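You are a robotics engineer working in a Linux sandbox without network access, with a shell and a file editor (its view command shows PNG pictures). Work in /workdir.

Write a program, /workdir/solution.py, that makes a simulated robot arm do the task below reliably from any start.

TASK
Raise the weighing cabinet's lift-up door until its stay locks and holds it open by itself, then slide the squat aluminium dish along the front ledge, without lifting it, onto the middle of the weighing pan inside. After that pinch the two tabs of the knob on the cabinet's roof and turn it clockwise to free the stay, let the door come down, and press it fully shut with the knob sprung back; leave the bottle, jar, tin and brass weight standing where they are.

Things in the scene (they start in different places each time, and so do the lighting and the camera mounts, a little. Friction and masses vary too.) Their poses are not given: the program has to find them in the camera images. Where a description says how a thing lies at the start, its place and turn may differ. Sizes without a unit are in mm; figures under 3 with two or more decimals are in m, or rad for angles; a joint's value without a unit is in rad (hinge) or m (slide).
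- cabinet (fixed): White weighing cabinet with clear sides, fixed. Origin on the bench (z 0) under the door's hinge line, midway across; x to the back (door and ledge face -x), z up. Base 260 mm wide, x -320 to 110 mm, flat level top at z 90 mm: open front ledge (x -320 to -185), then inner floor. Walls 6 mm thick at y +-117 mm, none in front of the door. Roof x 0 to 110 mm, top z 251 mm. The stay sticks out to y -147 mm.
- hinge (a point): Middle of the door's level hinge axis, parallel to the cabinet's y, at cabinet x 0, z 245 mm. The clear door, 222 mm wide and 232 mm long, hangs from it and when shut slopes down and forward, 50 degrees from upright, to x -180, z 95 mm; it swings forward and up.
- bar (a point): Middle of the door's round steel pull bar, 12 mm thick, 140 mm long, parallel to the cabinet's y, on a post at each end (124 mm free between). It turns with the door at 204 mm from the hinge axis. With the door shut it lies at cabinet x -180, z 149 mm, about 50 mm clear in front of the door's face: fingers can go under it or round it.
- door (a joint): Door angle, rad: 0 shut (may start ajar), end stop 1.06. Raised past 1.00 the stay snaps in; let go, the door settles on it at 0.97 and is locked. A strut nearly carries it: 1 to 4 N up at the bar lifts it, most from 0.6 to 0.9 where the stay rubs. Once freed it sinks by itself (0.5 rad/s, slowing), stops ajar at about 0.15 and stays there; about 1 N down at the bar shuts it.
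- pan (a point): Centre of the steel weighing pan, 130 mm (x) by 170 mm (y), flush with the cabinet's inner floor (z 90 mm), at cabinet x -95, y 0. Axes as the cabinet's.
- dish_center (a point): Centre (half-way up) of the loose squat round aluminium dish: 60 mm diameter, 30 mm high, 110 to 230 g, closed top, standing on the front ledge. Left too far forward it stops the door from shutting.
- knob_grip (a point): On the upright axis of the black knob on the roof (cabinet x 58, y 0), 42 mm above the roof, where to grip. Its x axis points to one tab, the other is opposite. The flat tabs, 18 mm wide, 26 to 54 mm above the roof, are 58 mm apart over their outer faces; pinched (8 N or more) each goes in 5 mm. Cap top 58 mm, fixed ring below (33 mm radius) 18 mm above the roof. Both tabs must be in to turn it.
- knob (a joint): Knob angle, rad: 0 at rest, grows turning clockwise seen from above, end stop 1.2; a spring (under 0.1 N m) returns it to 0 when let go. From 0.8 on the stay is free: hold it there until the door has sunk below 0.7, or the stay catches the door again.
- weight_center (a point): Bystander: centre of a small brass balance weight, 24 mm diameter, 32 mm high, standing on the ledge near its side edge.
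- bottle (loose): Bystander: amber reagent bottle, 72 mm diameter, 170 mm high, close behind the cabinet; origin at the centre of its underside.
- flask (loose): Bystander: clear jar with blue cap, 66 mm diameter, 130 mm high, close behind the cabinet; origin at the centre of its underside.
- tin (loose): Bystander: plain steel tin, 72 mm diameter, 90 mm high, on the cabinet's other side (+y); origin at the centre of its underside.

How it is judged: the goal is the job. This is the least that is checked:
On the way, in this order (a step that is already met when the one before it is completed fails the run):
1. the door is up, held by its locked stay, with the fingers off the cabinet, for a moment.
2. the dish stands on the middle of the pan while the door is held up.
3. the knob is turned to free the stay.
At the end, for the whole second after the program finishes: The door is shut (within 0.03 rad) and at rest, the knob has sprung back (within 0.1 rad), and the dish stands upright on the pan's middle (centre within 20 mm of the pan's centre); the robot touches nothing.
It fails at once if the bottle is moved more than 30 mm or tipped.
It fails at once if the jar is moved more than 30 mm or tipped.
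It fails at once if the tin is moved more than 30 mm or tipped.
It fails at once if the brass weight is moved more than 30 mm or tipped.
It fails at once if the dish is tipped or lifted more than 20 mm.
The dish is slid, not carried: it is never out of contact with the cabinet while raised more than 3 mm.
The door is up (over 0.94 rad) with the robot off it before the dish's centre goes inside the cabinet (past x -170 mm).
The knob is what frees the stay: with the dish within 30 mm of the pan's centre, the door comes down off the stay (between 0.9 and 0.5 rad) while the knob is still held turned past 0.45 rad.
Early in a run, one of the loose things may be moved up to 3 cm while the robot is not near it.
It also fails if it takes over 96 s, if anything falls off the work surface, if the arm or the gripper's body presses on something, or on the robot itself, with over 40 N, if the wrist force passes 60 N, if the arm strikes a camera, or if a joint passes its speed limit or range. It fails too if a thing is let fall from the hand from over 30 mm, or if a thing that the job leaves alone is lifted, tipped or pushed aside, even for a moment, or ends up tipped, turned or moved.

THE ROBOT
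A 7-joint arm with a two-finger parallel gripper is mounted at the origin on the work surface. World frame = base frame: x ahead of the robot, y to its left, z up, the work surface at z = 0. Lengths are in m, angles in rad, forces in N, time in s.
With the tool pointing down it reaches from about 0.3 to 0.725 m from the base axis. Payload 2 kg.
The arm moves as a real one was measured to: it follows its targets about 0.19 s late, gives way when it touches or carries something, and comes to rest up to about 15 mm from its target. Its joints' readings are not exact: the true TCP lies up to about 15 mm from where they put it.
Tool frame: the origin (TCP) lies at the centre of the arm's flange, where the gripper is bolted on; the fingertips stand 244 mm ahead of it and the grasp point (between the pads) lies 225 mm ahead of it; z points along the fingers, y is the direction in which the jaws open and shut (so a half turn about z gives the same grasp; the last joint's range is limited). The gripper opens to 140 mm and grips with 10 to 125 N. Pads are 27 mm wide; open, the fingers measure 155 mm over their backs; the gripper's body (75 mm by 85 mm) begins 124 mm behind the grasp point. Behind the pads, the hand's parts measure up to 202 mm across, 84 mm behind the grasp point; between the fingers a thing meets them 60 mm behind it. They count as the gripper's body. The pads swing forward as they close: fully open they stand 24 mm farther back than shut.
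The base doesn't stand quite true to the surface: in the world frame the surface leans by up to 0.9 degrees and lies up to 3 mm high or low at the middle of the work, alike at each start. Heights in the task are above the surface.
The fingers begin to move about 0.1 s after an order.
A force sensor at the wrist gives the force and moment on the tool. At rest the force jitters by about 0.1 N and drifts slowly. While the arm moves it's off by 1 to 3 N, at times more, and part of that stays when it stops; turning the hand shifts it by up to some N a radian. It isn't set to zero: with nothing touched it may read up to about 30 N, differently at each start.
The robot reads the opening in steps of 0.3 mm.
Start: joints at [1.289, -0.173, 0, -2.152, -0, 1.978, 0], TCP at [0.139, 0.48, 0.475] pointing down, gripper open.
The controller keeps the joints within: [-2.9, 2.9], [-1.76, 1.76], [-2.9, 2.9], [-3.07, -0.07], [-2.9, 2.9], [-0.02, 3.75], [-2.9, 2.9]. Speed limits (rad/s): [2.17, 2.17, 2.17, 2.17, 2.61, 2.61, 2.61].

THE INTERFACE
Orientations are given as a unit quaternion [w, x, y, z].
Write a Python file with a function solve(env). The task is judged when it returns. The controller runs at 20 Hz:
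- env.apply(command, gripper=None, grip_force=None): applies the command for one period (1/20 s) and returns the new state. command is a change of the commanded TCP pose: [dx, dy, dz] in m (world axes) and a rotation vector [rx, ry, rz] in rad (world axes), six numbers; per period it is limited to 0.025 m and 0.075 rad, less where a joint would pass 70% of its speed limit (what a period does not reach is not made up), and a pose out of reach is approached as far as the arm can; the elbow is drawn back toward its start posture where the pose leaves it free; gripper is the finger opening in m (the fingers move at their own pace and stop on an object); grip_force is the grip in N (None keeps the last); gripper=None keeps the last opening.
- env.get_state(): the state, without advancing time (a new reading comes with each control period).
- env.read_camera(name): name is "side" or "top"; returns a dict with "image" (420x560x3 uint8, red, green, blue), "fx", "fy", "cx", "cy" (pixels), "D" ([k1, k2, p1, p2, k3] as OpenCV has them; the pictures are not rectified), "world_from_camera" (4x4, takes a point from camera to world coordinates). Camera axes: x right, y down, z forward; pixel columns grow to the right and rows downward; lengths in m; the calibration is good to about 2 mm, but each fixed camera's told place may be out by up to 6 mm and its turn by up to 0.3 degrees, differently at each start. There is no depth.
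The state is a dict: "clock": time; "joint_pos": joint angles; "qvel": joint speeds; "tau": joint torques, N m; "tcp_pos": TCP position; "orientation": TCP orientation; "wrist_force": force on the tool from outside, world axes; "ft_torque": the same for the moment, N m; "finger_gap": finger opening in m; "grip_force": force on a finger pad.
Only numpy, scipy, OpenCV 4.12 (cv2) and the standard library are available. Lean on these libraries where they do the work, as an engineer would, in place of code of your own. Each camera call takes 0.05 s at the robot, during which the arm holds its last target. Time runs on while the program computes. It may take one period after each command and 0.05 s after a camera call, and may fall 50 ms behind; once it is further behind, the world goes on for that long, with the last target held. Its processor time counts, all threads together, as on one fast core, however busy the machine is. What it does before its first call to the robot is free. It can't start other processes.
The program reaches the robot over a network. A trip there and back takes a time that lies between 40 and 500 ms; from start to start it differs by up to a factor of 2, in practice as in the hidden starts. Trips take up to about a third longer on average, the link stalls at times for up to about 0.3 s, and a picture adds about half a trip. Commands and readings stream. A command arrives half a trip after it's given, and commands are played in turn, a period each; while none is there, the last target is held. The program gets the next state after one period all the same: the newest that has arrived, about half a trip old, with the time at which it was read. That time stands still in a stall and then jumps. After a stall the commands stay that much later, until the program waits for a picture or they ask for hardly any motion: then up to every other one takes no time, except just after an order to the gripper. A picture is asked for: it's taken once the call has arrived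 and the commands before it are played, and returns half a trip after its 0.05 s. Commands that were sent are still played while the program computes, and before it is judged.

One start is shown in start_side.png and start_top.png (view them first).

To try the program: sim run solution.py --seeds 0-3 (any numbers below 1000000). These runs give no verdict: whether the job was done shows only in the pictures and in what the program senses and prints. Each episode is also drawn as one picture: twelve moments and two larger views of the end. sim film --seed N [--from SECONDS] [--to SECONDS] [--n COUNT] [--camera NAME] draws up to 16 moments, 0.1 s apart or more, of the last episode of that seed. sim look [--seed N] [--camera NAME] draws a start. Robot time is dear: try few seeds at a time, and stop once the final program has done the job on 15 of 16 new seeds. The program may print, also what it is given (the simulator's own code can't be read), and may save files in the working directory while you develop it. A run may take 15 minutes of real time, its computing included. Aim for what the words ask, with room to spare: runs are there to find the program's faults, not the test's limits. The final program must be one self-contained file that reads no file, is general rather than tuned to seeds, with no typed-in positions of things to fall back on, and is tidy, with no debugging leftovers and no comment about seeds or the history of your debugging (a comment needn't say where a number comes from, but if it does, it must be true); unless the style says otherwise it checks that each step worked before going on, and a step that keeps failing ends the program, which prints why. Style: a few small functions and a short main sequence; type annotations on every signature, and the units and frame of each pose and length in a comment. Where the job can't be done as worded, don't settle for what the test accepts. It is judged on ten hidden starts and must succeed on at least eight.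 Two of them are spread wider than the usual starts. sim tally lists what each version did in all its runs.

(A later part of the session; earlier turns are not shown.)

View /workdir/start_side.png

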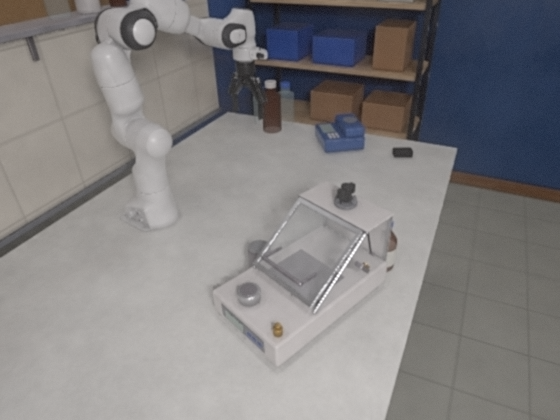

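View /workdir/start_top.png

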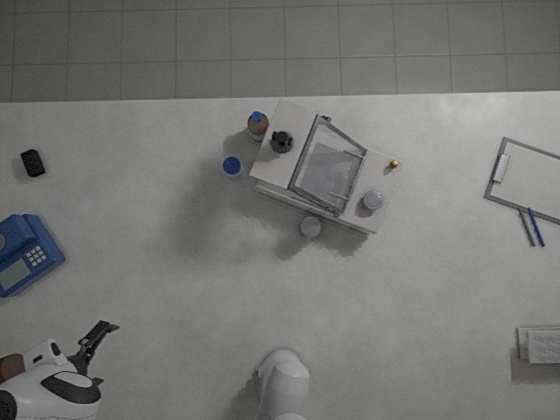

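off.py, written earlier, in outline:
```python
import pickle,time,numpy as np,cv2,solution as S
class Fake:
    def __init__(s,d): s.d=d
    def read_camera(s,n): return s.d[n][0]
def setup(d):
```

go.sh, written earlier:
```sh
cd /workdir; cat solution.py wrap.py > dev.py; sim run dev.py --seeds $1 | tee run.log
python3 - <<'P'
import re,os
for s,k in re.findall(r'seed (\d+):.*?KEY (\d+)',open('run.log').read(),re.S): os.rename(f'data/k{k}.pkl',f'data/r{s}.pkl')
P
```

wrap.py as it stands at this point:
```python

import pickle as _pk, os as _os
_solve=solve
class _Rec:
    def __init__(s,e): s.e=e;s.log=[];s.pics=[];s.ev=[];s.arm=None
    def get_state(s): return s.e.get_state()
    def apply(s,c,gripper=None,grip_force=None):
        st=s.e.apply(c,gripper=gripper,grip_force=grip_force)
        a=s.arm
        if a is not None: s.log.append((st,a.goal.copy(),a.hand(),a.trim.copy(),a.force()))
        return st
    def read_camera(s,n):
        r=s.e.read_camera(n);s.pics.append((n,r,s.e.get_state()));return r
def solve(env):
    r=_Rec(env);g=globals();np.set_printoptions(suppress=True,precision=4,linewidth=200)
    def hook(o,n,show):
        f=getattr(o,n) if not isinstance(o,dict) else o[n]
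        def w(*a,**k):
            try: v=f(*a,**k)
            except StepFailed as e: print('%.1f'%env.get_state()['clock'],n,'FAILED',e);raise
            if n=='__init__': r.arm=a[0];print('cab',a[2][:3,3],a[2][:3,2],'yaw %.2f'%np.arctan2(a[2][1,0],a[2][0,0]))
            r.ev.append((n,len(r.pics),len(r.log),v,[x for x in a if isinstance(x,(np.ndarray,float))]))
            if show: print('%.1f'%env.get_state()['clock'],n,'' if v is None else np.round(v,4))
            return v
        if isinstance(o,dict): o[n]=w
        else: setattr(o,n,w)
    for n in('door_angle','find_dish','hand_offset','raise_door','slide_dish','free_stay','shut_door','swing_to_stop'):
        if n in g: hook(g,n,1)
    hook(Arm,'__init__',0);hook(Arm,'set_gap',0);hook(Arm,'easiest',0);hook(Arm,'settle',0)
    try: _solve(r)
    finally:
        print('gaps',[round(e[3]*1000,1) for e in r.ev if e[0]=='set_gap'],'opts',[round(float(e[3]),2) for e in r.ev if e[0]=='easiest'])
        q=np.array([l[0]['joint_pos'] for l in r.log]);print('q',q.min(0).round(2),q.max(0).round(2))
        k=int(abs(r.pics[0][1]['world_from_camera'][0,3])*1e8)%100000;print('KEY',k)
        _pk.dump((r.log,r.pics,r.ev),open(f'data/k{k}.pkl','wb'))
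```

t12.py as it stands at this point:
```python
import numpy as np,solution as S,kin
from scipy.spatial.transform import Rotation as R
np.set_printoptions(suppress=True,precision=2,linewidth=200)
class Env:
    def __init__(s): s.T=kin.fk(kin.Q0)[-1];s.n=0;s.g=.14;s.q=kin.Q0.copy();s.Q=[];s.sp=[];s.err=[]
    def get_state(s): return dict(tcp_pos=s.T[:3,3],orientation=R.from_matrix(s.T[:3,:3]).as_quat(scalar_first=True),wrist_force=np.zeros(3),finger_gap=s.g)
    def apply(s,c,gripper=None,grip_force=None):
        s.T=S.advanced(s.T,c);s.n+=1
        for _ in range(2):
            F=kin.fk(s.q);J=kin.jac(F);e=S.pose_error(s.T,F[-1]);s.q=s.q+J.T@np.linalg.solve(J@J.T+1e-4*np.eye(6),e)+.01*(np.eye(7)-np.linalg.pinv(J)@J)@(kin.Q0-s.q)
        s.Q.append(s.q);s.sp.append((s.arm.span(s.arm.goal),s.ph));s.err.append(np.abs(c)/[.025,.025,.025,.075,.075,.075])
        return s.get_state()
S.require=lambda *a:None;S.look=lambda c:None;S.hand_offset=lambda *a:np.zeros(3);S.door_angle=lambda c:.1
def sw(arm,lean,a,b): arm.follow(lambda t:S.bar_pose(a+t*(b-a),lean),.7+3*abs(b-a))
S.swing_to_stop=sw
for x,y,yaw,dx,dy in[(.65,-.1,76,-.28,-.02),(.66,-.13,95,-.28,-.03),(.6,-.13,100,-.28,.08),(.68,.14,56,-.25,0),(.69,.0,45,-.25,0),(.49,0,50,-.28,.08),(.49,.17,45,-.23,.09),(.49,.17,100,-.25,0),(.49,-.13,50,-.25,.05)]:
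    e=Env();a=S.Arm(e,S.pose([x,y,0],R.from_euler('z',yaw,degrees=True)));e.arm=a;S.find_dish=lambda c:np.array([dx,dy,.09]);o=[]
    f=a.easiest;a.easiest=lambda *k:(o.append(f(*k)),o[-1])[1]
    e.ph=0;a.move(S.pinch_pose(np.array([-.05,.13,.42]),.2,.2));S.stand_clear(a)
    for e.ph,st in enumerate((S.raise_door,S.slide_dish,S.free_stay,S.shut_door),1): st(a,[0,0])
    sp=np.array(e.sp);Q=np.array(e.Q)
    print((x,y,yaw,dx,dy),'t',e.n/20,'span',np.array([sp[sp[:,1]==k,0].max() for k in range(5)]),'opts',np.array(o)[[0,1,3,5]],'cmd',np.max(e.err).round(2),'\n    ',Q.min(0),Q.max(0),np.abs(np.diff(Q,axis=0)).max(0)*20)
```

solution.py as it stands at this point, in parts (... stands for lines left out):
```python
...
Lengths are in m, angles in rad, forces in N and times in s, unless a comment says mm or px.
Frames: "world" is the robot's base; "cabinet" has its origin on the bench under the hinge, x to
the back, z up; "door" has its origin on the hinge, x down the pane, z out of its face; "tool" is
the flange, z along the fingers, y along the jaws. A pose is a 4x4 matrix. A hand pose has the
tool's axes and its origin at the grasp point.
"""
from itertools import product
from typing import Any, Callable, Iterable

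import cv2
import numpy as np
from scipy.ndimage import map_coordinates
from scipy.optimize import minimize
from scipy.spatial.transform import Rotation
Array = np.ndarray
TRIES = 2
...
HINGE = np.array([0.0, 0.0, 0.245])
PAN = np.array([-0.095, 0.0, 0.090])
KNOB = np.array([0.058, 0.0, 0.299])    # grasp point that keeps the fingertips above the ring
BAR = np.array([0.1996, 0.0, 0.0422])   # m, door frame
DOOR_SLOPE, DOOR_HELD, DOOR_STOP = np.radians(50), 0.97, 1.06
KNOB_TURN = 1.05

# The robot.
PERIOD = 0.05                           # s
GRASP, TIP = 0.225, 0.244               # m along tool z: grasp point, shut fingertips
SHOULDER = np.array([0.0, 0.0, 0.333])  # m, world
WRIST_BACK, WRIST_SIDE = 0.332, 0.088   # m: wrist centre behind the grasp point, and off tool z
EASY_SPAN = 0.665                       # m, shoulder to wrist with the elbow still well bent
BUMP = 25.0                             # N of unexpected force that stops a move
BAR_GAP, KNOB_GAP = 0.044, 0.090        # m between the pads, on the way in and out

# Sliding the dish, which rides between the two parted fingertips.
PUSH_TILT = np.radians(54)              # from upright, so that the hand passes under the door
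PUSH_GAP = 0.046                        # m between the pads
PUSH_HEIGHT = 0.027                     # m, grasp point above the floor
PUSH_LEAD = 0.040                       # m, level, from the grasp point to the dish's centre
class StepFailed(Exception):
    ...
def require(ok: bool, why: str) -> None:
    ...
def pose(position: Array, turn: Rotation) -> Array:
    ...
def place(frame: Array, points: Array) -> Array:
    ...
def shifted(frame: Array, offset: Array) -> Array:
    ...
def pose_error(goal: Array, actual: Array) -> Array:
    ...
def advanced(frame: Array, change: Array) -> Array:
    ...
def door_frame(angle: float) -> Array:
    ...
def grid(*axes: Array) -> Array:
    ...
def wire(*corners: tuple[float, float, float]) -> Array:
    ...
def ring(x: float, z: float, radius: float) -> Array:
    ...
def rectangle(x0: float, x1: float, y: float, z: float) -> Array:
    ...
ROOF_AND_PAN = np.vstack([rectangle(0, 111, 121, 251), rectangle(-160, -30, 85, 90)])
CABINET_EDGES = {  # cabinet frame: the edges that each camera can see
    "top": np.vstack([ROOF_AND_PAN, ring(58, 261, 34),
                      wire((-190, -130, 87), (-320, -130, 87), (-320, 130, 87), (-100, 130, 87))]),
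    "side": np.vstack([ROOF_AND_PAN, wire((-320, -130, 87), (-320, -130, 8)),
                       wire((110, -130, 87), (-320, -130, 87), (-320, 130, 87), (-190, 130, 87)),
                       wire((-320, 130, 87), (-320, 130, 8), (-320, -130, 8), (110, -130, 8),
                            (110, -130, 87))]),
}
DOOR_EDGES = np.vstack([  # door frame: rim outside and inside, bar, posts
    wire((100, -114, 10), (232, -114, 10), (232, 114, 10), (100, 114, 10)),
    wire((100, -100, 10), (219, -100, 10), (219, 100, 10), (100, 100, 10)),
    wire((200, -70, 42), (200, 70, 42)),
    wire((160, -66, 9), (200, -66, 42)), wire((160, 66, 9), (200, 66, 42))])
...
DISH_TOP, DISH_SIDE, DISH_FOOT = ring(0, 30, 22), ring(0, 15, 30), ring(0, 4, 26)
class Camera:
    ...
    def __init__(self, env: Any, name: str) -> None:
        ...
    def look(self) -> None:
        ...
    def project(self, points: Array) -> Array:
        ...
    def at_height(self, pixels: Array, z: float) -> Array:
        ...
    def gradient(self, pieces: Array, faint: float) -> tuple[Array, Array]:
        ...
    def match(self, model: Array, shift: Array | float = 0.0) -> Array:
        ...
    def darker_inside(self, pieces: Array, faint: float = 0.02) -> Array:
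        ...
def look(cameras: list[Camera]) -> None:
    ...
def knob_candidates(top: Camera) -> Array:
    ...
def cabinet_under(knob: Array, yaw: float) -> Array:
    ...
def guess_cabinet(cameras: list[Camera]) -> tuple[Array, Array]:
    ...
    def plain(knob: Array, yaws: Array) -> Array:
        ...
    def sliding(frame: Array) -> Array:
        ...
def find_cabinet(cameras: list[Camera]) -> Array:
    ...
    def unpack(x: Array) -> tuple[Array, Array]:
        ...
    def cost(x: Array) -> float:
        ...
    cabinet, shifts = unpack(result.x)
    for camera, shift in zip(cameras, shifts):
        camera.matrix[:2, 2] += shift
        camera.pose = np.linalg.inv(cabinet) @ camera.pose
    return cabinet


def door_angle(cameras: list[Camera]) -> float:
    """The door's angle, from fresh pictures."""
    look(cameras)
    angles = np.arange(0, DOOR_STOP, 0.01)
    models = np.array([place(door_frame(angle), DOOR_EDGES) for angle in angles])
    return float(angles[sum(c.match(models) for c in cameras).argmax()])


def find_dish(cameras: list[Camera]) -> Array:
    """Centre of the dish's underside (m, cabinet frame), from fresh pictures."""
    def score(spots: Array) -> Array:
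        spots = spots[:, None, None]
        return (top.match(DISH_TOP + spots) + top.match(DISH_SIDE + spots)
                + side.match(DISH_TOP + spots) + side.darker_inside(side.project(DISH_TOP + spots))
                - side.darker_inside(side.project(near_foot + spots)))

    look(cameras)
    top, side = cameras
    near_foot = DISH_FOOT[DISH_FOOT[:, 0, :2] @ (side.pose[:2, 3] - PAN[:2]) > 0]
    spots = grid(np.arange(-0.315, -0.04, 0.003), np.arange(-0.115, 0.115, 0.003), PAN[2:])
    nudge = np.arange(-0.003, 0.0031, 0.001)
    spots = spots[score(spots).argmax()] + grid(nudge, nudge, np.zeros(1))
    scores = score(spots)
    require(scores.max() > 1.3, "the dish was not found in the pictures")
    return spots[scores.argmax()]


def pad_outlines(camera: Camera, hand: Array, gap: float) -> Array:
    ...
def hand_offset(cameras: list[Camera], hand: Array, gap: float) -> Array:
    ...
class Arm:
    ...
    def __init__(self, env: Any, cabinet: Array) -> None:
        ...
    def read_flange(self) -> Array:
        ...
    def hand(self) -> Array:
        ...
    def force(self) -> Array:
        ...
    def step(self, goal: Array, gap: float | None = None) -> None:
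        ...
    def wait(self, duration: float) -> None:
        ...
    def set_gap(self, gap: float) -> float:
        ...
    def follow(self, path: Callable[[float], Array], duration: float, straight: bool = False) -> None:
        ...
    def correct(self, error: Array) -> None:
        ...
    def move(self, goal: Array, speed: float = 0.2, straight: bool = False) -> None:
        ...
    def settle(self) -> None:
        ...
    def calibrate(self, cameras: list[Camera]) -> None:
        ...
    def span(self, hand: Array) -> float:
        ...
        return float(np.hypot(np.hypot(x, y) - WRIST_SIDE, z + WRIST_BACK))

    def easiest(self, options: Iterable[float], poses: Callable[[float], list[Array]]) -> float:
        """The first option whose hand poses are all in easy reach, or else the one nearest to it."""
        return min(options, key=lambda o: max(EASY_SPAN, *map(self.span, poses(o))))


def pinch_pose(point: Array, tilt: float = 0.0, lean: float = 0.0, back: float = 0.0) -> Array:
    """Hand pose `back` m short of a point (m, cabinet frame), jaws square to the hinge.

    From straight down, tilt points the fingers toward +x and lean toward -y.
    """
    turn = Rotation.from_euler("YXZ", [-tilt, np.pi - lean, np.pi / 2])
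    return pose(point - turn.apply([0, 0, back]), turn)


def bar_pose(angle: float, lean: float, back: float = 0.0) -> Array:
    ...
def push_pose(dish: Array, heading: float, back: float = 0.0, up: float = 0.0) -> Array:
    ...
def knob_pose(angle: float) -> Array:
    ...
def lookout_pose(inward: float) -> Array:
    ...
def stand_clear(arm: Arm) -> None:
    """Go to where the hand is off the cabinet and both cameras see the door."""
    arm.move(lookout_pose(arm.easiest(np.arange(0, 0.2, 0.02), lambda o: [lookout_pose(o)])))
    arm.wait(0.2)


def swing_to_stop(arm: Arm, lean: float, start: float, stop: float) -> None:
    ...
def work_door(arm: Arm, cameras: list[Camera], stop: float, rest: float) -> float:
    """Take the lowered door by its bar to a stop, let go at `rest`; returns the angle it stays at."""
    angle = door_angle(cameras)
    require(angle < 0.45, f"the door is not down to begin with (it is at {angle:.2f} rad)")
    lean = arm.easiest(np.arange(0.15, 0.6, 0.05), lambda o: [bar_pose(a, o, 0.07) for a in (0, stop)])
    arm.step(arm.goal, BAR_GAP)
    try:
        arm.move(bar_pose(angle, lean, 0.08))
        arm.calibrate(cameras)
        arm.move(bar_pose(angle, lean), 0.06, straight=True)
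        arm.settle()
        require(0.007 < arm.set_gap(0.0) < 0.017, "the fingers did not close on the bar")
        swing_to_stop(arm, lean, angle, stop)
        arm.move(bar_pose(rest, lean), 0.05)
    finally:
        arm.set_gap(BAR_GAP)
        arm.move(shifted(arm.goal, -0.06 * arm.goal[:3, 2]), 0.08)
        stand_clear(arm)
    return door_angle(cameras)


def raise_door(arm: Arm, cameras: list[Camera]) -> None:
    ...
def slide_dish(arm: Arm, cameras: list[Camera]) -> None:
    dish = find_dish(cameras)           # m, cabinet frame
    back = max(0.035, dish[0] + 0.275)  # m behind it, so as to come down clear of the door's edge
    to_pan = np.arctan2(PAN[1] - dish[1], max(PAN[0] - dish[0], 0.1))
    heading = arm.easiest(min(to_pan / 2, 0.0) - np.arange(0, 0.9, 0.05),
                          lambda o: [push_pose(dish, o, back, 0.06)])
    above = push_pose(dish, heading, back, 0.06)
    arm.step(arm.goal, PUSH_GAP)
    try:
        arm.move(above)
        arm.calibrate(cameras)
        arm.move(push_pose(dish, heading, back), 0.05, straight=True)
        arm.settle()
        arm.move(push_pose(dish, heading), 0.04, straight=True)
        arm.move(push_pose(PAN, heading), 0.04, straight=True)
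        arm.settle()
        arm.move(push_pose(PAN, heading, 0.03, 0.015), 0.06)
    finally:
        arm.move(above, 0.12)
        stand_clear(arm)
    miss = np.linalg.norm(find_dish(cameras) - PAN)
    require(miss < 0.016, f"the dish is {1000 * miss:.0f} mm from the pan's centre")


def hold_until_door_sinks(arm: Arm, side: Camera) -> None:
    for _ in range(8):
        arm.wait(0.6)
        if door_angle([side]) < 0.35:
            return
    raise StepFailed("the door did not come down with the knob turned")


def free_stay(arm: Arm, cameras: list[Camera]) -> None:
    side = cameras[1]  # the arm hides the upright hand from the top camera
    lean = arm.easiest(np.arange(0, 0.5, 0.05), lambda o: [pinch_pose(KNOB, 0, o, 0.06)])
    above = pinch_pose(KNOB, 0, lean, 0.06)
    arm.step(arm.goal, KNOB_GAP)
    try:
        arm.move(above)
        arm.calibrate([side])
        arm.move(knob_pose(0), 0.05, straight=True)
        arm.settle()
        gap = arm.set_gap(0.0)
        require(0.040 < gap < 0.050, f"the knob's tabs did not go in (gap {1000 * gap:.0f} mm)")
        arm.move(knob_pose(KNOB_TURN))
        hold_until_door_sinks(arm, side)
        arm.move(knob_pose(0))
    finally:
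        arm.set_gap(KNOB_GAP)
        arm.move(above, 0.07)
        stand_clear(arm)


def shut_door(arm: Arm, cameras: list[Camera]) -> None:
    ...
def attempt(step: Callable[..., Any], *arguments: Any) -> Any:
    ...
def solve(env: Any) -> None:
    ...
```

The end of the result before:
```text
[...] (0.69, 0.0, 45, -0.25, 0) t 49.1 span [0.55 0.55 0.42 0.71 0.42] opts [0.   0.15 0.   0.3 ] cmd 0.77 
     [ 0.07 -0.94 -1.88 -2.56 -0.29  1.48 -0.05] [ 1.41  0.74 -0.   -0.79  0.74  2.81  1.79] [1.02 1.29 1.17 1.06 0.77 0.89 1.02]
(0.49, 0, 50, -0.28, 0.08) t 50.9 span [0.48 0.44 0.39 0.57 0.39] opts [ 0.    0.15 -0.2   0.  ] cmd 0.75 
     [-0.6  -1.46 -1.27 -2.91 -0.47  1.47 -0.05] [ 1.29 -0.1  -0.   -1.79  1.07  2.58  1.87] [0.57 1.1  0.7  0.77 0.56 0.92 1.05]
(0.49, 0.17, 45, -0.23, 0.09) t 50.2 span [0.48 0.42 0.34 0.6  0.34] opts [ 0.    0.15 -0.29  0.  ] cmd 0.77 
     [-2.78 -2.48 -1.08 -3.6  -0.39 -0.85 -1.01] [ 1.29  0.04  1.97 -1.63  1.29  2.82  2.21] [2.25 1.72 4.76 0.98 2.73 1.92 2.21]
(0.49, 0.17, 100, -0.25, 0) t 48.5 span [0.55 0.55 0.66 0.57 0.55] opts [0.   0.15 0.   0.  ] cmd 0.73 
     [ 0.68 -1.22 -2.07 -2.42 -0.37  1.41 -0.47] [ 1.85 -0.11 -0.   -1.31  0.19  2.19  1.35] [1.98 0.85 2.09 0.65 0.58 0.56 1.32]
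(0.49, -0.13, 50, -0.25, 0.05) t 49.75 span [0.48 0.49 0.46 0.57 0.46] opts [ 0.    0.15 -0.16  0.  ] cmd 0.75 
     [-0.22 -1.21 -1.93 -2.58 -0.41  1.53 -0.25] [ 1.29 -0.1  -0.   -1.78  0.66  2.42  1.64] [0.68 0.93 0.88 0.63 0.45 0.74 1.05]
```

```bash
cd /workdir; python3 - <<'E'
s=open('solution.py').read()
def rep(a,b):
    global s
    assert a in s,a; s=s.replace(a,b)
rep('''EASY_SPAN = 0.665                       # m, shoulder to wrist with the elbow still well bent''','''EASY_SPAN = (0.40, 0.665)               # m, shoulder to wrist: neither folded up nor stretched''')
rep('''        return min(options, key=lambda o: max(EASY_SPAN, *map(self.span, poses(o))))''','''        def strain(option: float) -> float:
            spans = np.array([self.span(hand) for hand in poses(option)])
            return np.abs(spans - np.clip(spans, *EASY_SPAN)).max()

        return min(options, key=strain)''')
rep('''    arm.move(lookout_pose(arm.easiest(np.arange(0, 0.2, 0.02), lambda o: [lookout_pose(o)])))''','''    options = sorted(np.arange(-0.12, 0.2, 0.02), key=abs)
    arm.move(lookout_pose(arm.easiest(options, lambda o: [lookout_pose(o)])))''')
open('solution.py','w').write(s)
E
sed -i 's/for x,y,yaw,dx,dy in\[.*\]:/for x,y,yaw,dx,dy in[(.49,.17,45,-.23,.09),(.525,.13,55,-.24,.08),(.5,.15,52,-.24,.0)]:/' t12.py; python3 t12.py
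sed -i "s/'shut_door','swing_to_stop'/'shut_door'/" wrap.py; bash go.sh 2,5,8,9
```

```text
(0.49, 0.17, 45, -0.23, 0.09) t 51.45 span [0.48 0.42 0.41 0.6  0.41] opts [-0.12  0.15 -1.14  0.  ] cmd 0.85 
     [-3.64 -2.95 -1.62 -3.33 -1.04 -0.63  0.  ] [ 1.29  0.04  0.31 -1.63  0.89  2.82  2.23] [10.28  2.43  7.04  1.18  2.44  3.11  2.89]
(0.525, 0.13, 55, -0.24, 0.08) t 49.1 span [0.48 0.45 0.42 0.61 0.42] opts [-0.06  0.15 -0.25  0.  ] cmd 0.7 
     [-0.74 -1.16 -0.82 -3.19 -0.26  1.64  0.  ] [ 1.29  0.09 -0.   -1.57  1.55  2.78  1.94] [1.2  1.05 0.54 0.86 1.03 1.06 1.05]
(0.5, 0.15, 52, -0.24, 0.0) t 47.7 span [0.48 0.43 0.41 0.6  0.41] opts [-0.08  0.15  0.    0.  ] cmd 0.7 
     [-0.27 -1.29 -1.06 -3.13 -0.27  1.59  0.  ] [ 1.29  0.03 -0.   -1.64  1.25  2.79  2.06] [0.65 1.08 0.68 0.98 0.69 1.04 1.05]
seed 2: ran (64.57 s, 1.49 s of it while the program computed)
  peaks (forces smoothed over 0.04 s; joint_speed as a share of its limit): {'wrist_N': 11.67, 'joint_speed': 0.38}
  printed:
    cab [ 0.6424 -0.0674 -0.0018] [ 0.005  -0.0127  0.9999] yaw 1.02
    6.2 door_angle 0.03
    8.3 hand_offset [ 0.0082  0.0045 -0.    ]
    20.1 door_angle 0.97
    20.1 raise_door 
    20.5 find_dish [-0.27   0.077  0.09 ]
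    24.1 hand_offset [ 0.0007 -0.0038  0.0022]
    38.8 find_dish [-0.096  0.002  0.09 ]
    38.8 slide_dish 
    41.5 hand_offset [-0.0083  0.0052 -0.0015]
    46.6 door_angle 0.31
    51.7 free_stay 
    52.0 door_angle 0.14
    54.0 hand_offset [ 0.0082 -0.0015 -0.0008]
    63.2 door_angle 0.0
    63.2 shut_door 
    Done: the dish is on the pan and the door is shut.
    gaps [10.4, 43.9, 44.2, 90.1, 10.4, 43.9] opts [0.0, 0.15, 0.0, -0.21, 0.0, 0.1, 0.0, 0.15, 0.0]
    q [-1.25 -0.71 -0.65 -2.41 -0.14  1.65 -0.63] [ 1.29  0.42  0.42 -1.24  1.11  2.24  1.52]
    KEY 67765
seed 5: ran (64.89 s, 1.39 s of it while the program computed)
  peaks (forces smoothed over 0.04 s; joint_speed as a share of its limit): {'wrist_N': 11.37, 'joint_speed': 0.38}
  printed:
    cab [ 0.6768 -0.021  -0.0021] [-0.0057 -0.0149  0.9999] yaw 1.13
    6.2 door_angle 0.05
    8.3 hand_offset [ 0.0075  0.0112 -0.003 ]
    19.5 door_angle 0.95
    19.5 raise_door 
    20.0 find_dish [-0.276  0.003  0.09 ]
    23.4 hand_offset [-0.0008 -0.003   0.0015]
    37.3 find_dish [-0.095 -0.001  0.09 ]
    37.3 slide_dish 
    40.0 hand_offset [-0.0053  0.0037 -0.0023]
    45.9 door_angle 0.29
    51.0 free_stay 
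    51.3 door_angle 0.09
    53.4 hand_offset [ 0.006  -0.0008 -0.    ]
    63.5 door_angle 0.0
    63.5 shut_door 
    Done: the dish is on the pan and the door is shut.
    gaps [10.4, 43.9, 43.6, 90.1, 10.4, 43.9] opts [0.0, 0.15, 0.0, -0.01, 0.0, 0.15, 0.0, 0.15, 0.0]
    q [-1.16 -0.65 -0.67 -2.37 -0.2   1.49 -0.6 ] [ 1.29  0.81  0.48 -1.04  0.82  2.23  1.47]
    KEY 50342
seed 8: ran (21.65 s, 0.77 s of it while the program computed)
  peaks (forces smoothed over 0.04 s; joint_speed as a share of its limit): {'wrist_N': 11.62, 'joint_speed': 0.34}
  printed:
    cab [ 0.5721  0.1469 -0.0043] [-0.0013  0.0055  1.    ] yaw 1.47
    5.5 door_angle 0.0
    7.6 hand_offset [ 0.0045  0.0067 -0.    ]
    20.1 door_angle 0.07
    20.1 raise_door FAILED the door did not stay up (it is at 0.07 rad)
    w: the door did not stay up (it is at 0.07 rad)
    20.3 door_angle 0.98
    20.3 raise_door FAILED the door is not down to begin with (it is at 0.98 rad)
    w: the door is not down to begin with (it is at 0.98 rad)
    Stopped: w kept failing.
    gaps [10.4, 43.9] opts [0.0, 0.15, 0.0]
    q [-0.31 -0.67 -0.66 -2.35 -0.07  1.71 -0.72] [ 1.29  0.15  0.07 -1.88  0.8   2.16  0.4 ]
    KEY 92606
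seed 9: ran (61.06 s, 1.58 s of it while the program computed)
  peaks (forces smoothed over 0.04 s; joint_speed as a share of its limit): {'wrist_N': 10.61, 'joint_speed': 0.38}
  printed:
    cab [ 0.647   0.13   -0.0016] [ 0.0055 -0.0181  0.9998] yaw 1.46
    6.1 door_angle 0.05
    8.2 hand_offset [0.0112 0.006  0.0015]
    19.6 door_angle 1.0
    19.6 raise_door 
    20.1 find_dish [-0.241  0.054  0.09 ]
    23.7 hand_offset [ 0.0007 -0.0015 -0.0023]
    37.0 find_dish [-0.089  0.001  0.09 ]
    37.0 slide_dish 
    39.7 hand_offset [-0.0045  0.0067 -0.0023]
    44.2 door_angle 0.3
    49.4 free_stay 
    49.7 door_angle 0.15
    51.7 hand_offset [ 0.0052 -0.0045  0.003 ]
    59.7 door_angle 0.0
    59.7 shut_door 
    Done: the dish is on the pan and the door is shut.
    gaps [10.7, 43.9, 43.6, 90.1, 10.4, 43.9] opts [0.0, 0.15, 0.0, -0.18, 0.0, 0.1, 0.0, 0.15, 0.0]
    q [-0.94 -0.56 -0.7  -2.3  -0.14  1.57 -0.62] [ 1.29  0.6   0.46 -1.2   0.88  2.1   1.42]
    KEY 47378
seed 2 drawn, picture: /workdir/pics/film_29_2.png
seed 5 drawn, picture: /workdir/pics/film_29_5.png
seed 8 drawn, picture: /workdir/pics/film_29_8.png
seed 9 drawn, picture: /workdir/pics/film_29_9.png
4 run
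```

```bash
cd /workdir; cat > t13.py <<'E'
from off import *
import sys,copy
K=[]
for s in sys.argv[1:]:
    log,pics,ev=pickle.load(open(f'data/r{s}.pkl','rb'))
    last=lambda k:{n:[[p[1] for p in pics[:k] if p[0]==n][-1]] for n in('top','side')}
    e,c,T=setup(last(4));j=0;pk=4
    for n,k,i,v,a in ev:
        if n=='door_angle':
            e.d=last(k);S.look(c);cc=[copy.copy(x) for x in c]
            for x in cc:x.env=None
            both=k==4 or pics[k-2][0]=='top'
            K.append((s,j,v,cc if both else cc[1:],e.d));j+=1
pickle.dump(K,open('data/K.pkl','wb'))
E
python3 t13.py 1 3 6 11 12 2 5 8 9; cat > t14.py <<'E'
from off import *
K=pickle.load(open('data/K.pkl','rb'));A=np.arange(0,1.06,.01);w=S.wire
parts=dict(so=np.vstack([w((100,k*114,10),(232,k*114,10)) for k in(-1,1)]),si=np.vstack([w((100,k*100,10),(219,k*100,10)) for k in(-1,1)]),fo=w((232,-114,10),(232,114,10)),fi=w((219,-100,10),(219,100,10)),bar=w((200,-70,42),(200,70,42)),post=np.vstack([w((160,k*66,9),(200,k*66,42)) for k in(-1,1)]))
for s,j,v,c,d in K:
    sc=[x.match(np.array([S.place(S.door_frame(a),S.DOOR_EDGES) for a in A])) for x in c];t=sum(sc)
    lo,hi=t[A<.5].argmax(),50+t[A>=.5].argmax()
    print(s,j,round(v,2),'lo %.2f %.2f hi %.2f %.2f'%(A[lo],t[lo],A[hi],t[hi]),[np.array([x.match(S.place(S.door_frame(A[k]),p)) for p in parts.values()]).round(1) for k in ((lo,hi) if j==1 else()) for x in c])
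s,j,v,c,d=[k for k in K if k[0]=='8' and k[1]==1][0]
cv2.imwrite('pics/z.png',np.vstack([np.hstack([tile(x,d,[S.place(S.door_frame(a),S.DOOR_EDGES)],[-.13,0,.2],80,4) for x in c]) for a in(.07,.98)]))
E
python3 t14.py
```

View /workdir/pics/z.png

```text
1 0 0.12 lo 0.10 1.27 hi 0.51 0.14 []
1 1 0.99 lo 0.15 0.52 hi 0.95 1.04 [array([ 0.5,  0.5,  0.5, -0.1,  0.4,  0.2]), array([ 0.1,  0.2,  0.5,  0. , -0. ,  0.2]), array([0.6, 0.6, 0.4, 0.5, 0.5, 0.6]), array([0.6, 0.6, 0.7, 0. , 0.6, 0.6])]
1 2 0.13 lo 0.13 0.65 hi 0.69 0.07 []
1 3 0.13 lo 0.13 0.89 hi 1.03 0.08 []
1 4 0.04 lo 0.05 1.05 hi 1.05 0.01 []
3 0 0.11 lo 0.10 1.08 hi 0.54 0.04 []
3 1 1.01 lo 0.01 0.38 hi 0.98 1.13 [array([ 0.5,  0.4, -0.1, -0.1, -0.1, -0. ]), array([ 0.6,  0.1, -0. ,  0.6, -0. ,  0.1]), array([0.6, 0.4, 0.1, 0.4, 0.8, 0.7]), array([0.8, 0.7, 0.7, 0.7, 0.5, 0.5])]
6 0 0.05 lo 0.10 0.86 hi 1.05 0.05 []
6 1 0.98 lo 0.11 0.40 hi 0.97 1.01 [array([ 0.5,  0.3,  0.4,  0.4,  0.6, -0.1]), array([-0. , -0.2, -0. ,  0.5, -0.3,  0.1]), array([0.7, 0.5, 0.4, 0.4, 0.5, 0.6]), array([0.4, 0.5, 0.6, 0.8, 0.4, 0.3])]
6 2 0.12 lo 0.05 0.33 hi 0.54 0.05 []
6 3 0.13 lo 0.13 0.34 hi 0.54 0.12 []
6 4 -0.02 lo 0.05 0.72 hi 0.84 0.06 []
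11 0 0.05 lo 0.05 1.10 hi 0.82 0.25 []
11 1 1.0 lo 0.02 0.31 hi 1.00 0.85 [array([ 0.4,  0.4, -0. ,  0.1,  0.1, -0.2]), array([ 0.2,  0. , -0. ,  0.5, -0.1, -0. ]), array([0.3, 0.4, 0.4, 0.2, 0.7, 0.4]), array([0.5, 0.6, 0.6, 0.1, 0.4, 0.6])]
11 2 0.15 lo 0.15 0.38 hi 0.84 0.04 []
11 3 0.16 lo 0.15 0.76 hi 0.50 0.19 []
11 4 0.0 lo 0.01 1.04 hi 0.82 0.29 []
12 0 0.02 lo 0.01 1.06 hi 0.65 0.19 []
12 1 1.02 lo 0.12 0.44 hi 0.99 0.97 [array([0.4, 0.4, 0.5, 0.5, 0.8, 0.2]), array([-0.1,  0.1,  0. ,  0.1, -0.2, -0. ]), array([0.5, 0.6, 0.3, 0.4, 0.7, 0.6]), array([0.5, 0.5, 0.4, 0.7, 0.2, 0.1])]
2 0 0.03 lo 0.03 0.91 hi 1.03 0.08 []
2 1 0.97 lo 0.01 0.36 hi 0.97 1.18 [array([ 0.6,  0.2, -0.1, -0.2, -0. ,  0. ]), array([ 0.5,  0.1, -0.1,  0.5, -0.1,  0.4]), array([0.5, 0.5, 0.3, 0.6, 0.9, 0.7]), array([0.7, 0.6, 0.7, 0.8, 0.4, 0.4])]
2 2 0.31 lo 0.31 0.49 hi 0.69 0.11 []
2 3 0.14 lo 0.14 1.10 hi 0.50 0.15 []
2 4 0.0 lo 0.00 0.88 hi 1.05 0.10 []
5 0 0.05 lo 0.05 1.22 hi 0.55 0.13 []
5 1 0.95 lo 0.03 0.41 hi 0.95 0.98 [array([ 0.3,  0.4,  0.4, -0. ,  0.5, -0. ]), array([-0. ,  0.1, -0.1,  0.5, -0.1,  0.2]), array([0.5, 0.5, 0.2, 0.4, 0.7, 0.3]), array([0.6, 0.6, 0.6, 0.6, 0.3, 0.6])]
5 2 0.29 lo 0.29 0.49 hi 0.64 0.06 []
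5 3 0.09 lo 0.09 1.12 hi 0.51 0.19 []
5 4 0.0 lo 0.00 1.07 hi 1.05 0.16 []
8 0 0.0 lo 0.00 0.87 hi 1.04 0.12 []
8 1 0.07 lo 0.07 0.62 hi 0.98 0.60 [array([0.1, 0.3, 0.4, 0.6, 0.6, 0.1]), array([ 0.4,  0.1,  0.5, -0. , -0.1,  0.3]), array([0.1, 0.2, 0.2, 0. , 0.4, 0.1]), array([0.6, 0.5, 0.5, 0.3, 0.4, 0.2])]
8 2 0.98 lo 0.07 0.66 hi 0.98 0.76 []
9 0 0.05 lo 0.05 0.95 hi 0.52 0.12 []
9 1 1.0 lo 0.01 0.51 hi 1.00 0.83 [array([ 0.2,  0.3,  0.4,  0.3,  0.5, -0.2]), array([0.3, 0.3, 0. , 0.5, 0. , 0.1]), array([0.4, 0.2, 0.4, 0.1, 0.6, 0.5]), array([0.5, 0.4, 0.4, 0.6, 0.6, 0.3])]
9 2 0.3 lo 0.30 0.51 hi 0.60 0.17 []
9 3 0.15 lo 0.15 0.83 hi 0.53 0.17 []
9 4 0.0 lo 0.00 1.10 hi 1.02 0.04 []
```

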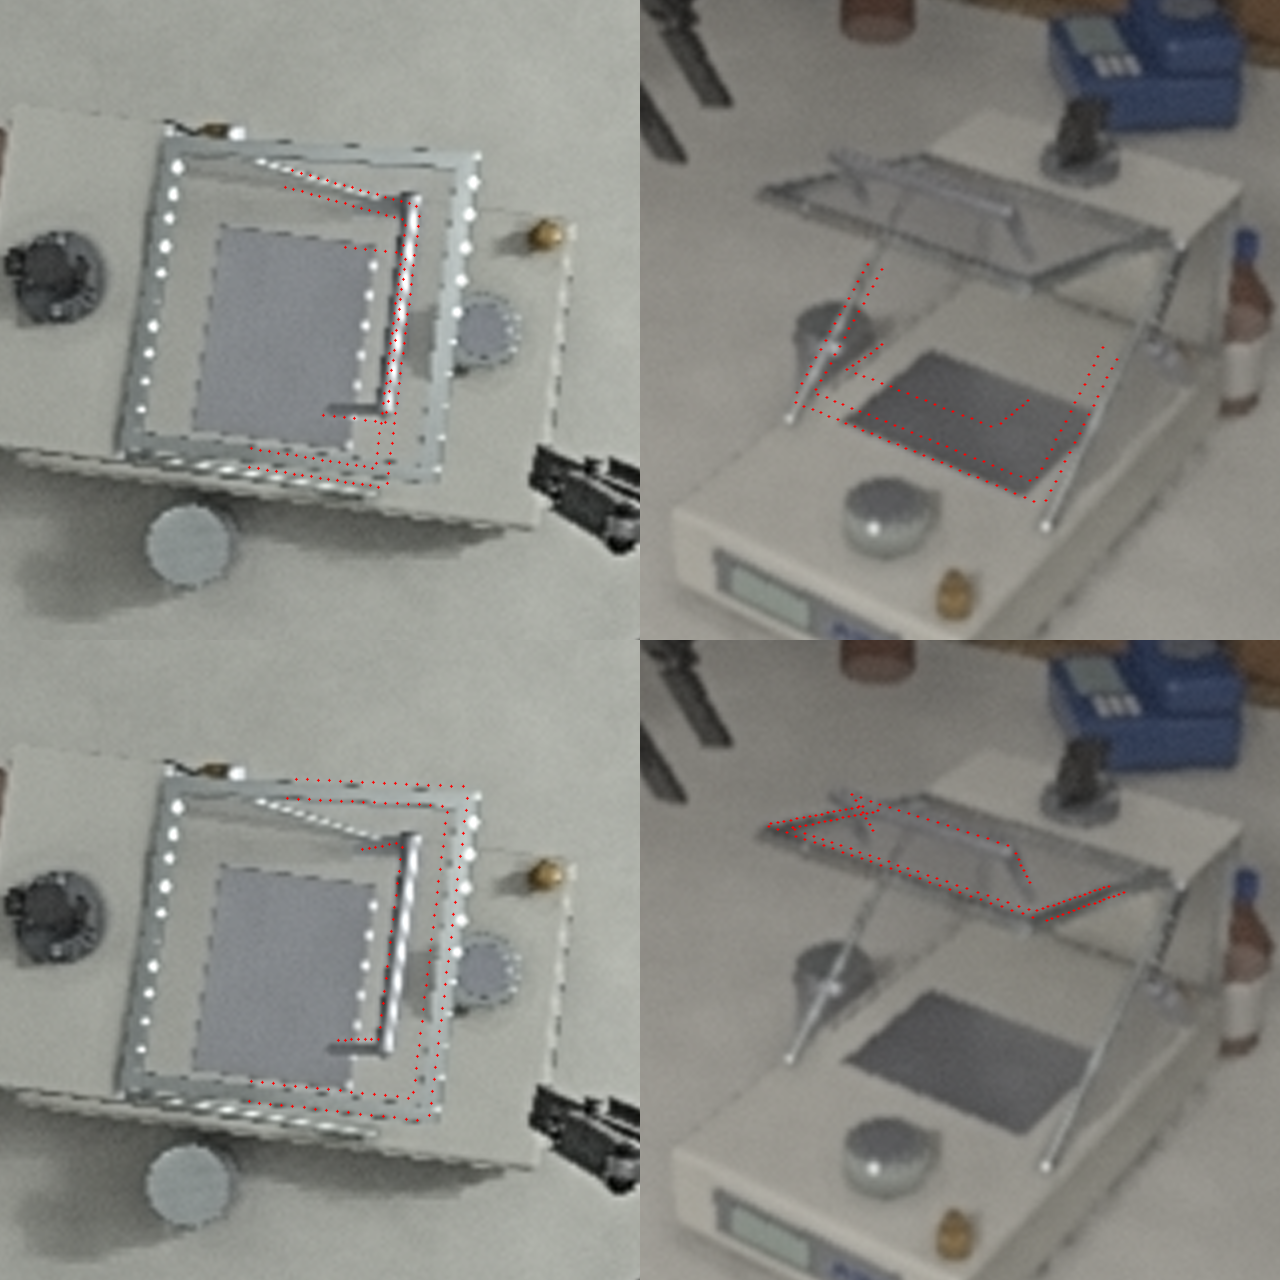

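```bash
cd /workdir; cat > t15.py <<'E'
from off import *
K=pickle.load(open('data/K.pkl','rb'));A=np.arange(0.4,1.06,.01);w=S.wire
up=[];dn=[]
for s,j,v,c,d in K:
    m=c[-1].match(np.array([S.place(S.door_frame(a),S.DOOR_EDGES) for a in A])).max();(up if j==1 or (s,j)==('8',2) else dn).append(m)
print(np.sort(up),np.sort(dn)[-6:])
base=dict(S.CABINET_EDGES);D=[pickle.load(open(f'data/s{s}.pkl','rb')) for s in range(16)]
pan=S.rectangle(-160,-30,85,90);roof3=w((0,-121,251),(111,-121,251),(111,121,251),(0,121,251));front=w((0,-121,251),(0,121,251));ring=S.ring(58,261,34)
ledge=w((-190,-130,87),(-320,-130,87),(-320,130,87),(-100,130,87));pan3=w((-160,-85,90),(-30,-85,90),(-30,85,90),(-160,85,90))
rest=base['side'][len(S.ROOF_AND_PAN):]
V={'base':base,
 'nofront':dict(top=np.vstack([pan,roof3,ring,ledge]),side=base['side']),
 'nofront+ring2':dict(top=np.vstack([pan,roof3,ring,ring,ledge]),side=base['side']),
 'pan3':dict(top=np.vstack([pan3,pan3,roof3,ring,ring,ledge]),side=np.vstack([pan3,pan3,roof3,front,rest])),
 'sidering':dict(top=np.vstack([pan3,pan3,roof3,ring,ring,ledge]),side=np.vstack([pan3,pan3,roof3,front,rest,S.ring(58,255,33)[6:22]])),
}
for n,v in V.items():
    S.CABINET_EDGES.update(v);o=[]
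    for d in D:
        e,c,T=setup(d);o.append([*T[:2,2],T[2,3]])
    o=np.array(o)*1000;print(n,o.mean(0),o.std(0),o[:,1].round())
E
python3 t15.py
```

```text
[0.448 0.451 0.462 0.48  0.492 0.507 0.519 0.561 0.63  0.668] [0.152 0.171 0.194 0.196 0.203 0.233]
base [ -4.779 -11.362  -1.117] [4.794 6.636 1.608] [-14.  -4. -10. -18. -21. -14.  -4. -15.   2. -15. -23. -11. -15.  -4. -11.  -6.]
nofront [-3.737 -9.116 -0.935] [4.977 7.051 1.566] [-13.  -2. -14.  -8. -19. -14.  -4. -13.   3. -15. -21. -10. -11.   5. -10.  -3.]
nofront+ring2 [-4.339 -9.175 -0.76 ] [4.32  6.836 1.325] [-12.  -6. -12.  -7. -19.  -9.  -3. -13.   3. -17. -24.  -9. -11.  -0.  -8.  -1.]
pan3 [-3.924 -9.271 -1.133] [4.475 6.398 1.663] [-13.  -5. -12.  -9. -19. -12.  -8. -12.  -1. -12. -21. -13. -11.   2.  -0.  -2.]
sidering [-4.108 -8.679 -1.228] [5.177 6.079 1.532] [-13.  -5. -12.  -8. -19.  -7.  -8. -11.  -4. -10. -21. -13. -10.   3.  -1.  -1.]
```

```bash
cd /workdir; python3 - <<'E'
s=open('solution.py').read()
def rep(a,b):
    global s
    assert a in s,a; s=s.replace(a,b)
def sub(a,b,new):
    global s
    i=s.index(a);j=s.index(b,i);s=s[:i]+new+s[j:]
sub('def door_angle','def find_dish','''def door_angle(cameras: list[Camera]) -> float:
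    """The door's angle, from fresh pictures; the side camera comes last in the list."""
    look(cameras)
    angles = np.arange(0, DOOR_STOP, 0.01)
    models = np.array([place(door_frame(angle), DOOR_EDGES) for angle in angles])
    scores = np.array([camera.match(models) for camera in cameras])
    # The walls and the pan resemble a lowered door, so first see whether there is a raised one.
    raised = angles > 0.4
    likely = raised if scores[-1, raised].max() > 0.33 else ~raised
    return float(angles[likely][scores.sum(axis=0)[likely].argmax()])


''')
sub('EASY_SPAN = ','BUMP','''EASY_SPAN = 0.665                       # m, shoulder to wrist with the elbow still well bent
EASY_RADIUS = 0.34                      # m, base axis to wrist with the arm not yet folded up
''')
sub('    def span(','def pinch_pose','''    def strain(self, hand: Array) -> float:
        """By how much (m) a hand pose puts the wrist too far from the base or too near it."""
        world = self.cabinet @ hand
        wrist = place(world, np.array([0, 0, -WRIST_BACK]))
        x, y, z = world[:3, :3].T @ (SHOULDER - wrist)
        span = np.hypot(np.hypot(x, y) - WRIST_SIDE, z)
        return max(0.0, span - EASY_SPAN, EASY_RADIUS - np.hypot(*wrist[:2]))

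    def easiest(self, options: Array, best: float, poses: Callable[[float], list[Array]]) -> float:
        """Of the options whose hand poses strain the arm least, the one nearest to `best`."""
        return min(options, key=lambda o: (max(map(self.strain, poses(o))), abs(o - best)))


''')
rep('Any, Callable, Iterable','Any, Callable')
rep('''    options = sorted(np.arange(-0.12, 0.2, 0.02), key=abs)
    arm.move(lookout_pose(arm.easiest(options, lambda o: [lookout_pose(o)])))''','''    inward = arm.easiest(np.arange(-0.16, 0.2, 0.02), 0.0, lambda o: [lookout_pose(o)])
    arm.move(lookout_pose(inward))''')
rep('''    lean = arm.easiest(np.arange(0.15, 0.6, 0.05), lambda o: [bar_pose(a, o, 0.07) for a in (0, stop)])''','''    lean = arm.easiest(np.arange(-0.2, 0.6, 0.05), 0.15,
                       lambda o: [bar_pose(0.0, o, 0.07), bar_pose(stop, o, 0.07)])''')
rep('''arm.easiest(min(to_pan / 2, 0.0) - np.arange(0, 0.9, 0.05),
                          lambda o: [push_pose(dish, o, back, 0.06)])''','''arm.easiest(np.arange(to_pan - 0.9, min(to_pan + 0.7, 0.3), 0.05), min(to_pan / 2, 0.0),
                          lambda o: [push_pose(dish, o, back, 0.06), push_pose(PAN, o)])''')
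rep('np.arange(0, 0.5, 0.05), lambda','np.arange(0, 0.5, 0.05), 0.0, lambda')
rep('arm.wait(0.6)','arm.wait(0.8)')
open('solution.py','w').write(s)
E
sed -i 's/s.arm.span(s.arm.goal)/s.arm.strain(s.arm.goal)/; s/for x,y,yaw,dx,dy in\[.*\]:/for x,y,yaw,dx,dy in[(.49,.17,45,-.23,.09),(.525,.13,55,-.24,.08),(.5,.15,52,-.24,.0),(.523,.03,61,-.24,0),(.65,-.1,76,-.28,-.02),(.66,-.13,95,-.28,-.03)]:/' t12.py; python3 t12.py
sed -i 's/^        if isinstance(o,dict): o\[n\]=w/        w.__name__=n\n&/' wrap.py; bash go.sh 8,12,100-103
```

```text
(0.49, 0.17, 45, -0.23, 0.09) t 53.0 span [0.08 0.03 0.33 0.02 0.03] opts [-0.16 -0.2  -1.49  0.  ] cmd 0.75 
     [-1.32 -5.3  -1.12 -3.41 -0.72 -0.69 -1.42] [ 1.4  -0.17  3.83 -1.52  2.3   2.38  3.75] [3.74 3.76 5.65 0.82 4.14 1.66 6.01]
(0.525, 0.13, 55, -0.24, 0.08) t 48.4 span [0.05 0.   0.02 0.   0.  ] opts [-0.1  -0.    0.05  0.  ] cmd 0.72 
     [-0.27 -0.97 -1.04 -2.91 -0.19  1.63  0.  ] [ 1.29  0.09 -0.   -1.57  1.2   2.56  1.94] [0.7  0.95 0.62 0.79 0.71 0.92 1.05]
(0.5, 0.15, 52, -0.24, 0.0) t 47.65 span [0.06 0.   0.   0.   0.  ] opts [-0.14 -0.1   0.15  0.  ] cmd 0.75 
     [-0.07 -0.98 -1.18 -2.88 -0.17  1.58  0.  ] [ 1.29  0.03 -0.   -1.64  1.12  2.48  2.06] [0.49 0.9  0.67 0.87 0.58 0.85 1.05]
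(0.523, 0.03, 61, -0.24, 0) t 48.0 span [0.06 0.   0.   0.   0.  ] opts [-0.04  0.15  0.    0.  ] cmd 0.7 
     [ 0.06 -1.03 -1.95 -2.69 -0.28  1.6  -0.23] [ 1.29 -0.01 -0.   -1.69  0.58  2.53  1.71] [1.19 0.89 1.38 0.66 0.64 0.9  1.05]
(0.65, -0.1, 76, -0.28, -0.02) t 51.9 span [0.01 0.   0.   0.   0.  ] opts [-0.    0.2  -0.49  0.05] cmd 0.7 
     [ 0.6  -1.21 -2.09 -2.46 -0.82  1.44 -0.32] [ 2.23 -0.17 -0.   -1.23  0.29  2.44  1.59] [1.53 0.7  1.93 0.71 0.54 0.51 1.  ]
(0.66, -0.13, 95, -0.28, -0.03) t 55.3 span [0.01 0.   0.1  0.   0.  ] opts [ 0.14  0.5  -0.74  0.05] cmd 0.7 
     [ 0.73 -1.94 -2.24 -2.47 -0.82  0.77 -0.64] [ 2.74 -0.17 -0.    1.18  0.08  2.25  1.54] [20.73 13.52  3.59 44.47  2.69 20.11  2.07]
seed 8: ran (63.25 s, 1.57 s of it while the program computed)
  peaks (forces smoothed over 0.04 s; joint_speed as a share of its limit): {'wrist_N': 11.62, 'joint_speed': 0.39}
  printed:
    cab [ 0.5721  0.1469 -0.0043] [-0.0013  0.0055  1.    ] yaw 1.47
    5.5 door_angle 0.0
    7.6 hand_offset [ 0.0045  0.0067 -0.    ]
    20.1 door_angle 0.98
    20.1 raise_door 
    20.5 find_dish [-0.254 -0.019  0.09 ]
    23.9 hand_offset [-0.     -0.003  -0.0023]
    37.0 find_dish [-0.094  0.002  0.09 ]
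    37.0 slide_dish 
    39.7 hand_offset [-0.0053  0.0075 -0.0023]
    44.9 door_angle 0.22
    50.0 free_stay 
    50.3 door_angle 0.15
    52.3 hand_offset [ 0.0037 -0.0053  0.0052]
    61.8 door_angle 0.0
    61.8 shut_door 
    Done: the dish is on the pan and the door is shut.
    gaps [10.4, 43.9, 43.9, 90.1, 10.4, 43.9] opts [-0.0, 0.15, -0.0, 0.02, -0.0, 0.0, -0.0, 0.15, -0.0]
    q [-0.88 -0.67 -0.66 -2.35 -0.1   1.48 -0.73] [ 1.29  0.73  0.52 -1.43  0.81  2.18  1.48]
    KEY 92606
seed 12: ran (62.47 s, 1.69 s of it while the program computed)
  peaks (forces smoothed over 0.04 s; joint_speed as a share of its limit): {'wrist_N': 12.55, 'joint_speed': 0.39}
  printed:
    cab [ 0.5233  0.0292 -0.0002] [-0.0102 -0.0154  0.9998] yaw 1.07
    5.8 door_angle 0.01
    8.0 hand_offset [0.006  0.0097 0.0045]
    20.9 door_angle 1.0
    20.9 raise_door 
    21.4 find_dish [-0.247 -0.008  0.09 ]
    24.8 hand_offset [ 0.0007 -0.0068 -0.003 ]
    38.0 find_dish [-0.094  0.     0.09 ]
    38.0 slide_dish 
    40.6 hand_offset [-0.006   0.0037 -0.    ]
    45.9 door_angle 0.25
    51.1 free_stay 
    51.4 door_angle 0.15
    53.4 hand_offset [ 0.0075  0.0022 -0.0008]
    61.0 door_angle 0.0
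    61.0 shut_door 
    Done: the dish is on the pan and the door is shut.
    gaps [10.4, 43.9, 43.9, 90.1, 10.4, 43.9] opts [-0.02, 0.15, -0.02, 0.0, -0.02, 0.0, -0.02, 0.15, -0.02]
    q [-1.15 -0.98 -0.73 -2.6  -0.12  1.57 -0.71] [ 1.29  0.36  0.53 -1.74  1.01  2.3   1.66]
    KEY 30399
seed 100: ran (62.62 s, 1.57 s of it while the program computed)
  peaks (forces smoothed over 0.04 s; joint_speed as a share of its limit): {'wrist_N': 11.51, 'joint_speed': 0.47}
  printed:
    cab [ 0.6085  0.0287 -0.0024] [-0.0047 -0.0119  0.9999] yaw 0.98
    5.7 door_angle 0.08
    7.7 hand_offset [-0.0045  0.0067 -0.    ]
    20.2 door_angle 0.98
    20.2 raise_door 
    20.6 find_dish [-0.253  0.024  0.09 ]
    24.0 hand_offset [-0.0008 -0.006  -0.0008]
    36.5 find_dish [-0.095  0.004  0.09 ]
    36.5 slide_dish 
    39.1 hand_offset [-0.006   0.003  -0.0008]
    44.0 door_angle 0.21
    49.1 free_stay 
    49.3 door_angle 0.1
    51.3 hand_offset [0.0082 0.0015 0.0007]
    61.2 door_angle 0.04
    61.2 shut_door 
    Done: the dish is on the pan and the door is shut.
    gaps [10.7, 43.9, 43.9, 90.1, 10.4, 43.9] opts [-0.02, 0.15, -0.02, -0.05, -0.02, 0.0, -0.02, 0.15, -0.02]
    q [-0.99 -0.8  -0.67 -2.51 -0.12  1.61 -0.63] [ 1.29  0.32  0.4  -1.27  1.22  2.41  1.76]
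    KEY 94114
seed 101: ran (65.86 s, 1.58 s of it while the program computed)
  peaks (forces smoothed over 0.04 s; joint_speed as a share of its limit): {'wrist_N': 10.15, 'joint_speed': 0.38}
  printed:
    cab [0.6386 0.136  0.0026] [-0.0104 -0.0152  0.9998] yaw 1.34
    5.9 door_angle 0.1
    8.0 hand_offset [-0.0008  0.0015  0.006 ]
    19.5 door_angle 0.95
    19.5 raise_door 
    20.1 find_dish [-0.257  0.06   0.09 ]
    23.7 hand_offset [-0.0008 -0.003   0.0015]
    39.4 find_dish [-0.088  0.     0.09 ]
    39.4 slide_dish 
    42.1 hand_offset [-0.0068  0.0082 -0.0053]
    47.5 door_angle 0.27
    52.6 free_stay 
    53.0 door_angle 0.15
    55.1 hand_offset [ 0.0082 -0.0038  0.003 ]
    64.4 door_angle 0.01
    64.4 shut_door 
    Done: the dish is on the pan and the door is shut.
    gaps [10.4, 43.9, 43.6, 90.1, 10.4, 43.9] opts [-0.0, 0.15, -0.0, -0.15, -0.0, 0.1, -0.0, 0.15, -0.0]
    q [-0.93 -0.58 -0.63 -2.3  -0.14  1.67 -0.65] [ 1.29  0.42  0.43 -1.24  1.09  2.25  1.52]
    KEY 15765
seed 102: ran (64.9 s, 1.55 s of it while the program computed)
  peaks (forces smoothed over 0.04 s; joint_speed as a share of its limit): {'wrist_N': 11.6, 'joint_speed': 0.44}
  printed:
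    cab [ 0.599   0.1799 -0.0002] [-0.0051 -0.0136  0.9999] yaw 1.14
    5.9 door_angle 0.09
    7.9 hand_offset [ 0.0037  0.0097 -0.0008]
    19.1 door_angle 1.0
    19.1 raise_door 
    19.6 find_dish [-0.251  0.054  0.09 ]
    23.2 hand_offset [ 0.0015 -0.0068  0.003 ]
    37.9 find_dish [-0.089 -0.001  0.09 ]
    37.9 slide_dish 
    40.7 hand_offset [-0.0075  0.0052 -0.0038]
    46.7 door_angle 0.26
    51.9 free_stay 
    52.2 door_angle 0.14
    54.1 hand_offset [0.0067 0.0015 0.0007]
    63.5 door_angle 0.0
    63.5 shut_door 
    Done: the dish is on the pan and the door is shut.
    gaps [10.4, 43.9, 43.6, 90.1, 10.4, 43.9] opts [-0.04, 0.15, -0.04, -0.18, -0.04, 0.05, -0.04, 0.15, -0.04]
    q [-0.68 -0.75 -0.61 -2.65 -0.11  1.63 -0.56] [ 1.29  0.39  0.34 -1.29  1.49  2.48  1.78]
    KEY 83117
seed 103: ran (64.25 s, 1.42 s of it while the program computed)
  peaks (forces smoothed over 0.04 s; joint_speed as a share of its limit): {'wrist_N': 10.92, 'joint_speed': 0.55}
  printed:
    cab [ 0.4934 -0.09    0.0001] [-0.0017  0.009   1.    ] yaw 1.52
    6.3 door_angle 0.01
    8.4 hand_offset [0.0247 0.006  0.0007]
    20.4 door_angle 0.96
    20.4 raise_door 
    20.9 find_dish [-0.28  -0.004  0.09 ]
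    24.8 hand_offset [-0.0023 -0.0023 -0.    ]
    38.6 find_dish [-0.1    0.001  0.09 ]
    38.6 slide_dish 
    41.3 hand_offset [-0.0023  0.0045  0.0022]
    46.3 door_angle 0.21
    51.4 free_stay 
    51.9 door_angle 0.11
    53.9 hand_offset [ 0.0015 -0.003  -0.    ]
    62.9 door_angle 0.0
    62.9 shut_door 
    Done: the dish is on the pan and the door is shut.
    gaps [10.1, 43.9, 44.2, 90.1, 10.4, 43.9] opts [-0.0, 0.15, -0.0, -0.48, -0.0, 0.0, -0.0, 0.15, -0.0]
    q [-1.38 -1.04 -0.94 -2.52 -0.17  1.22 -0.97] [ 1.29  0.93  0.58 -1.04  0.77  1.98  0.97]
    KEY 42947
seed 8 drawn, picture: /workdir/pics/film_35_8.png
seed 12 drawn, picture: /workdir/pics/film_35_12.png
seed 100 drawn, picture: /workdir/pics/film_35_100.png
seed 101 drawn, picture: /workdir/pics/film_35_101.png
seed 102 drawn, picture: /workdir/pics/film_35_102.png
seed 103 drawn, picture: /workdir/pics/film_35_103.png
6 run
```

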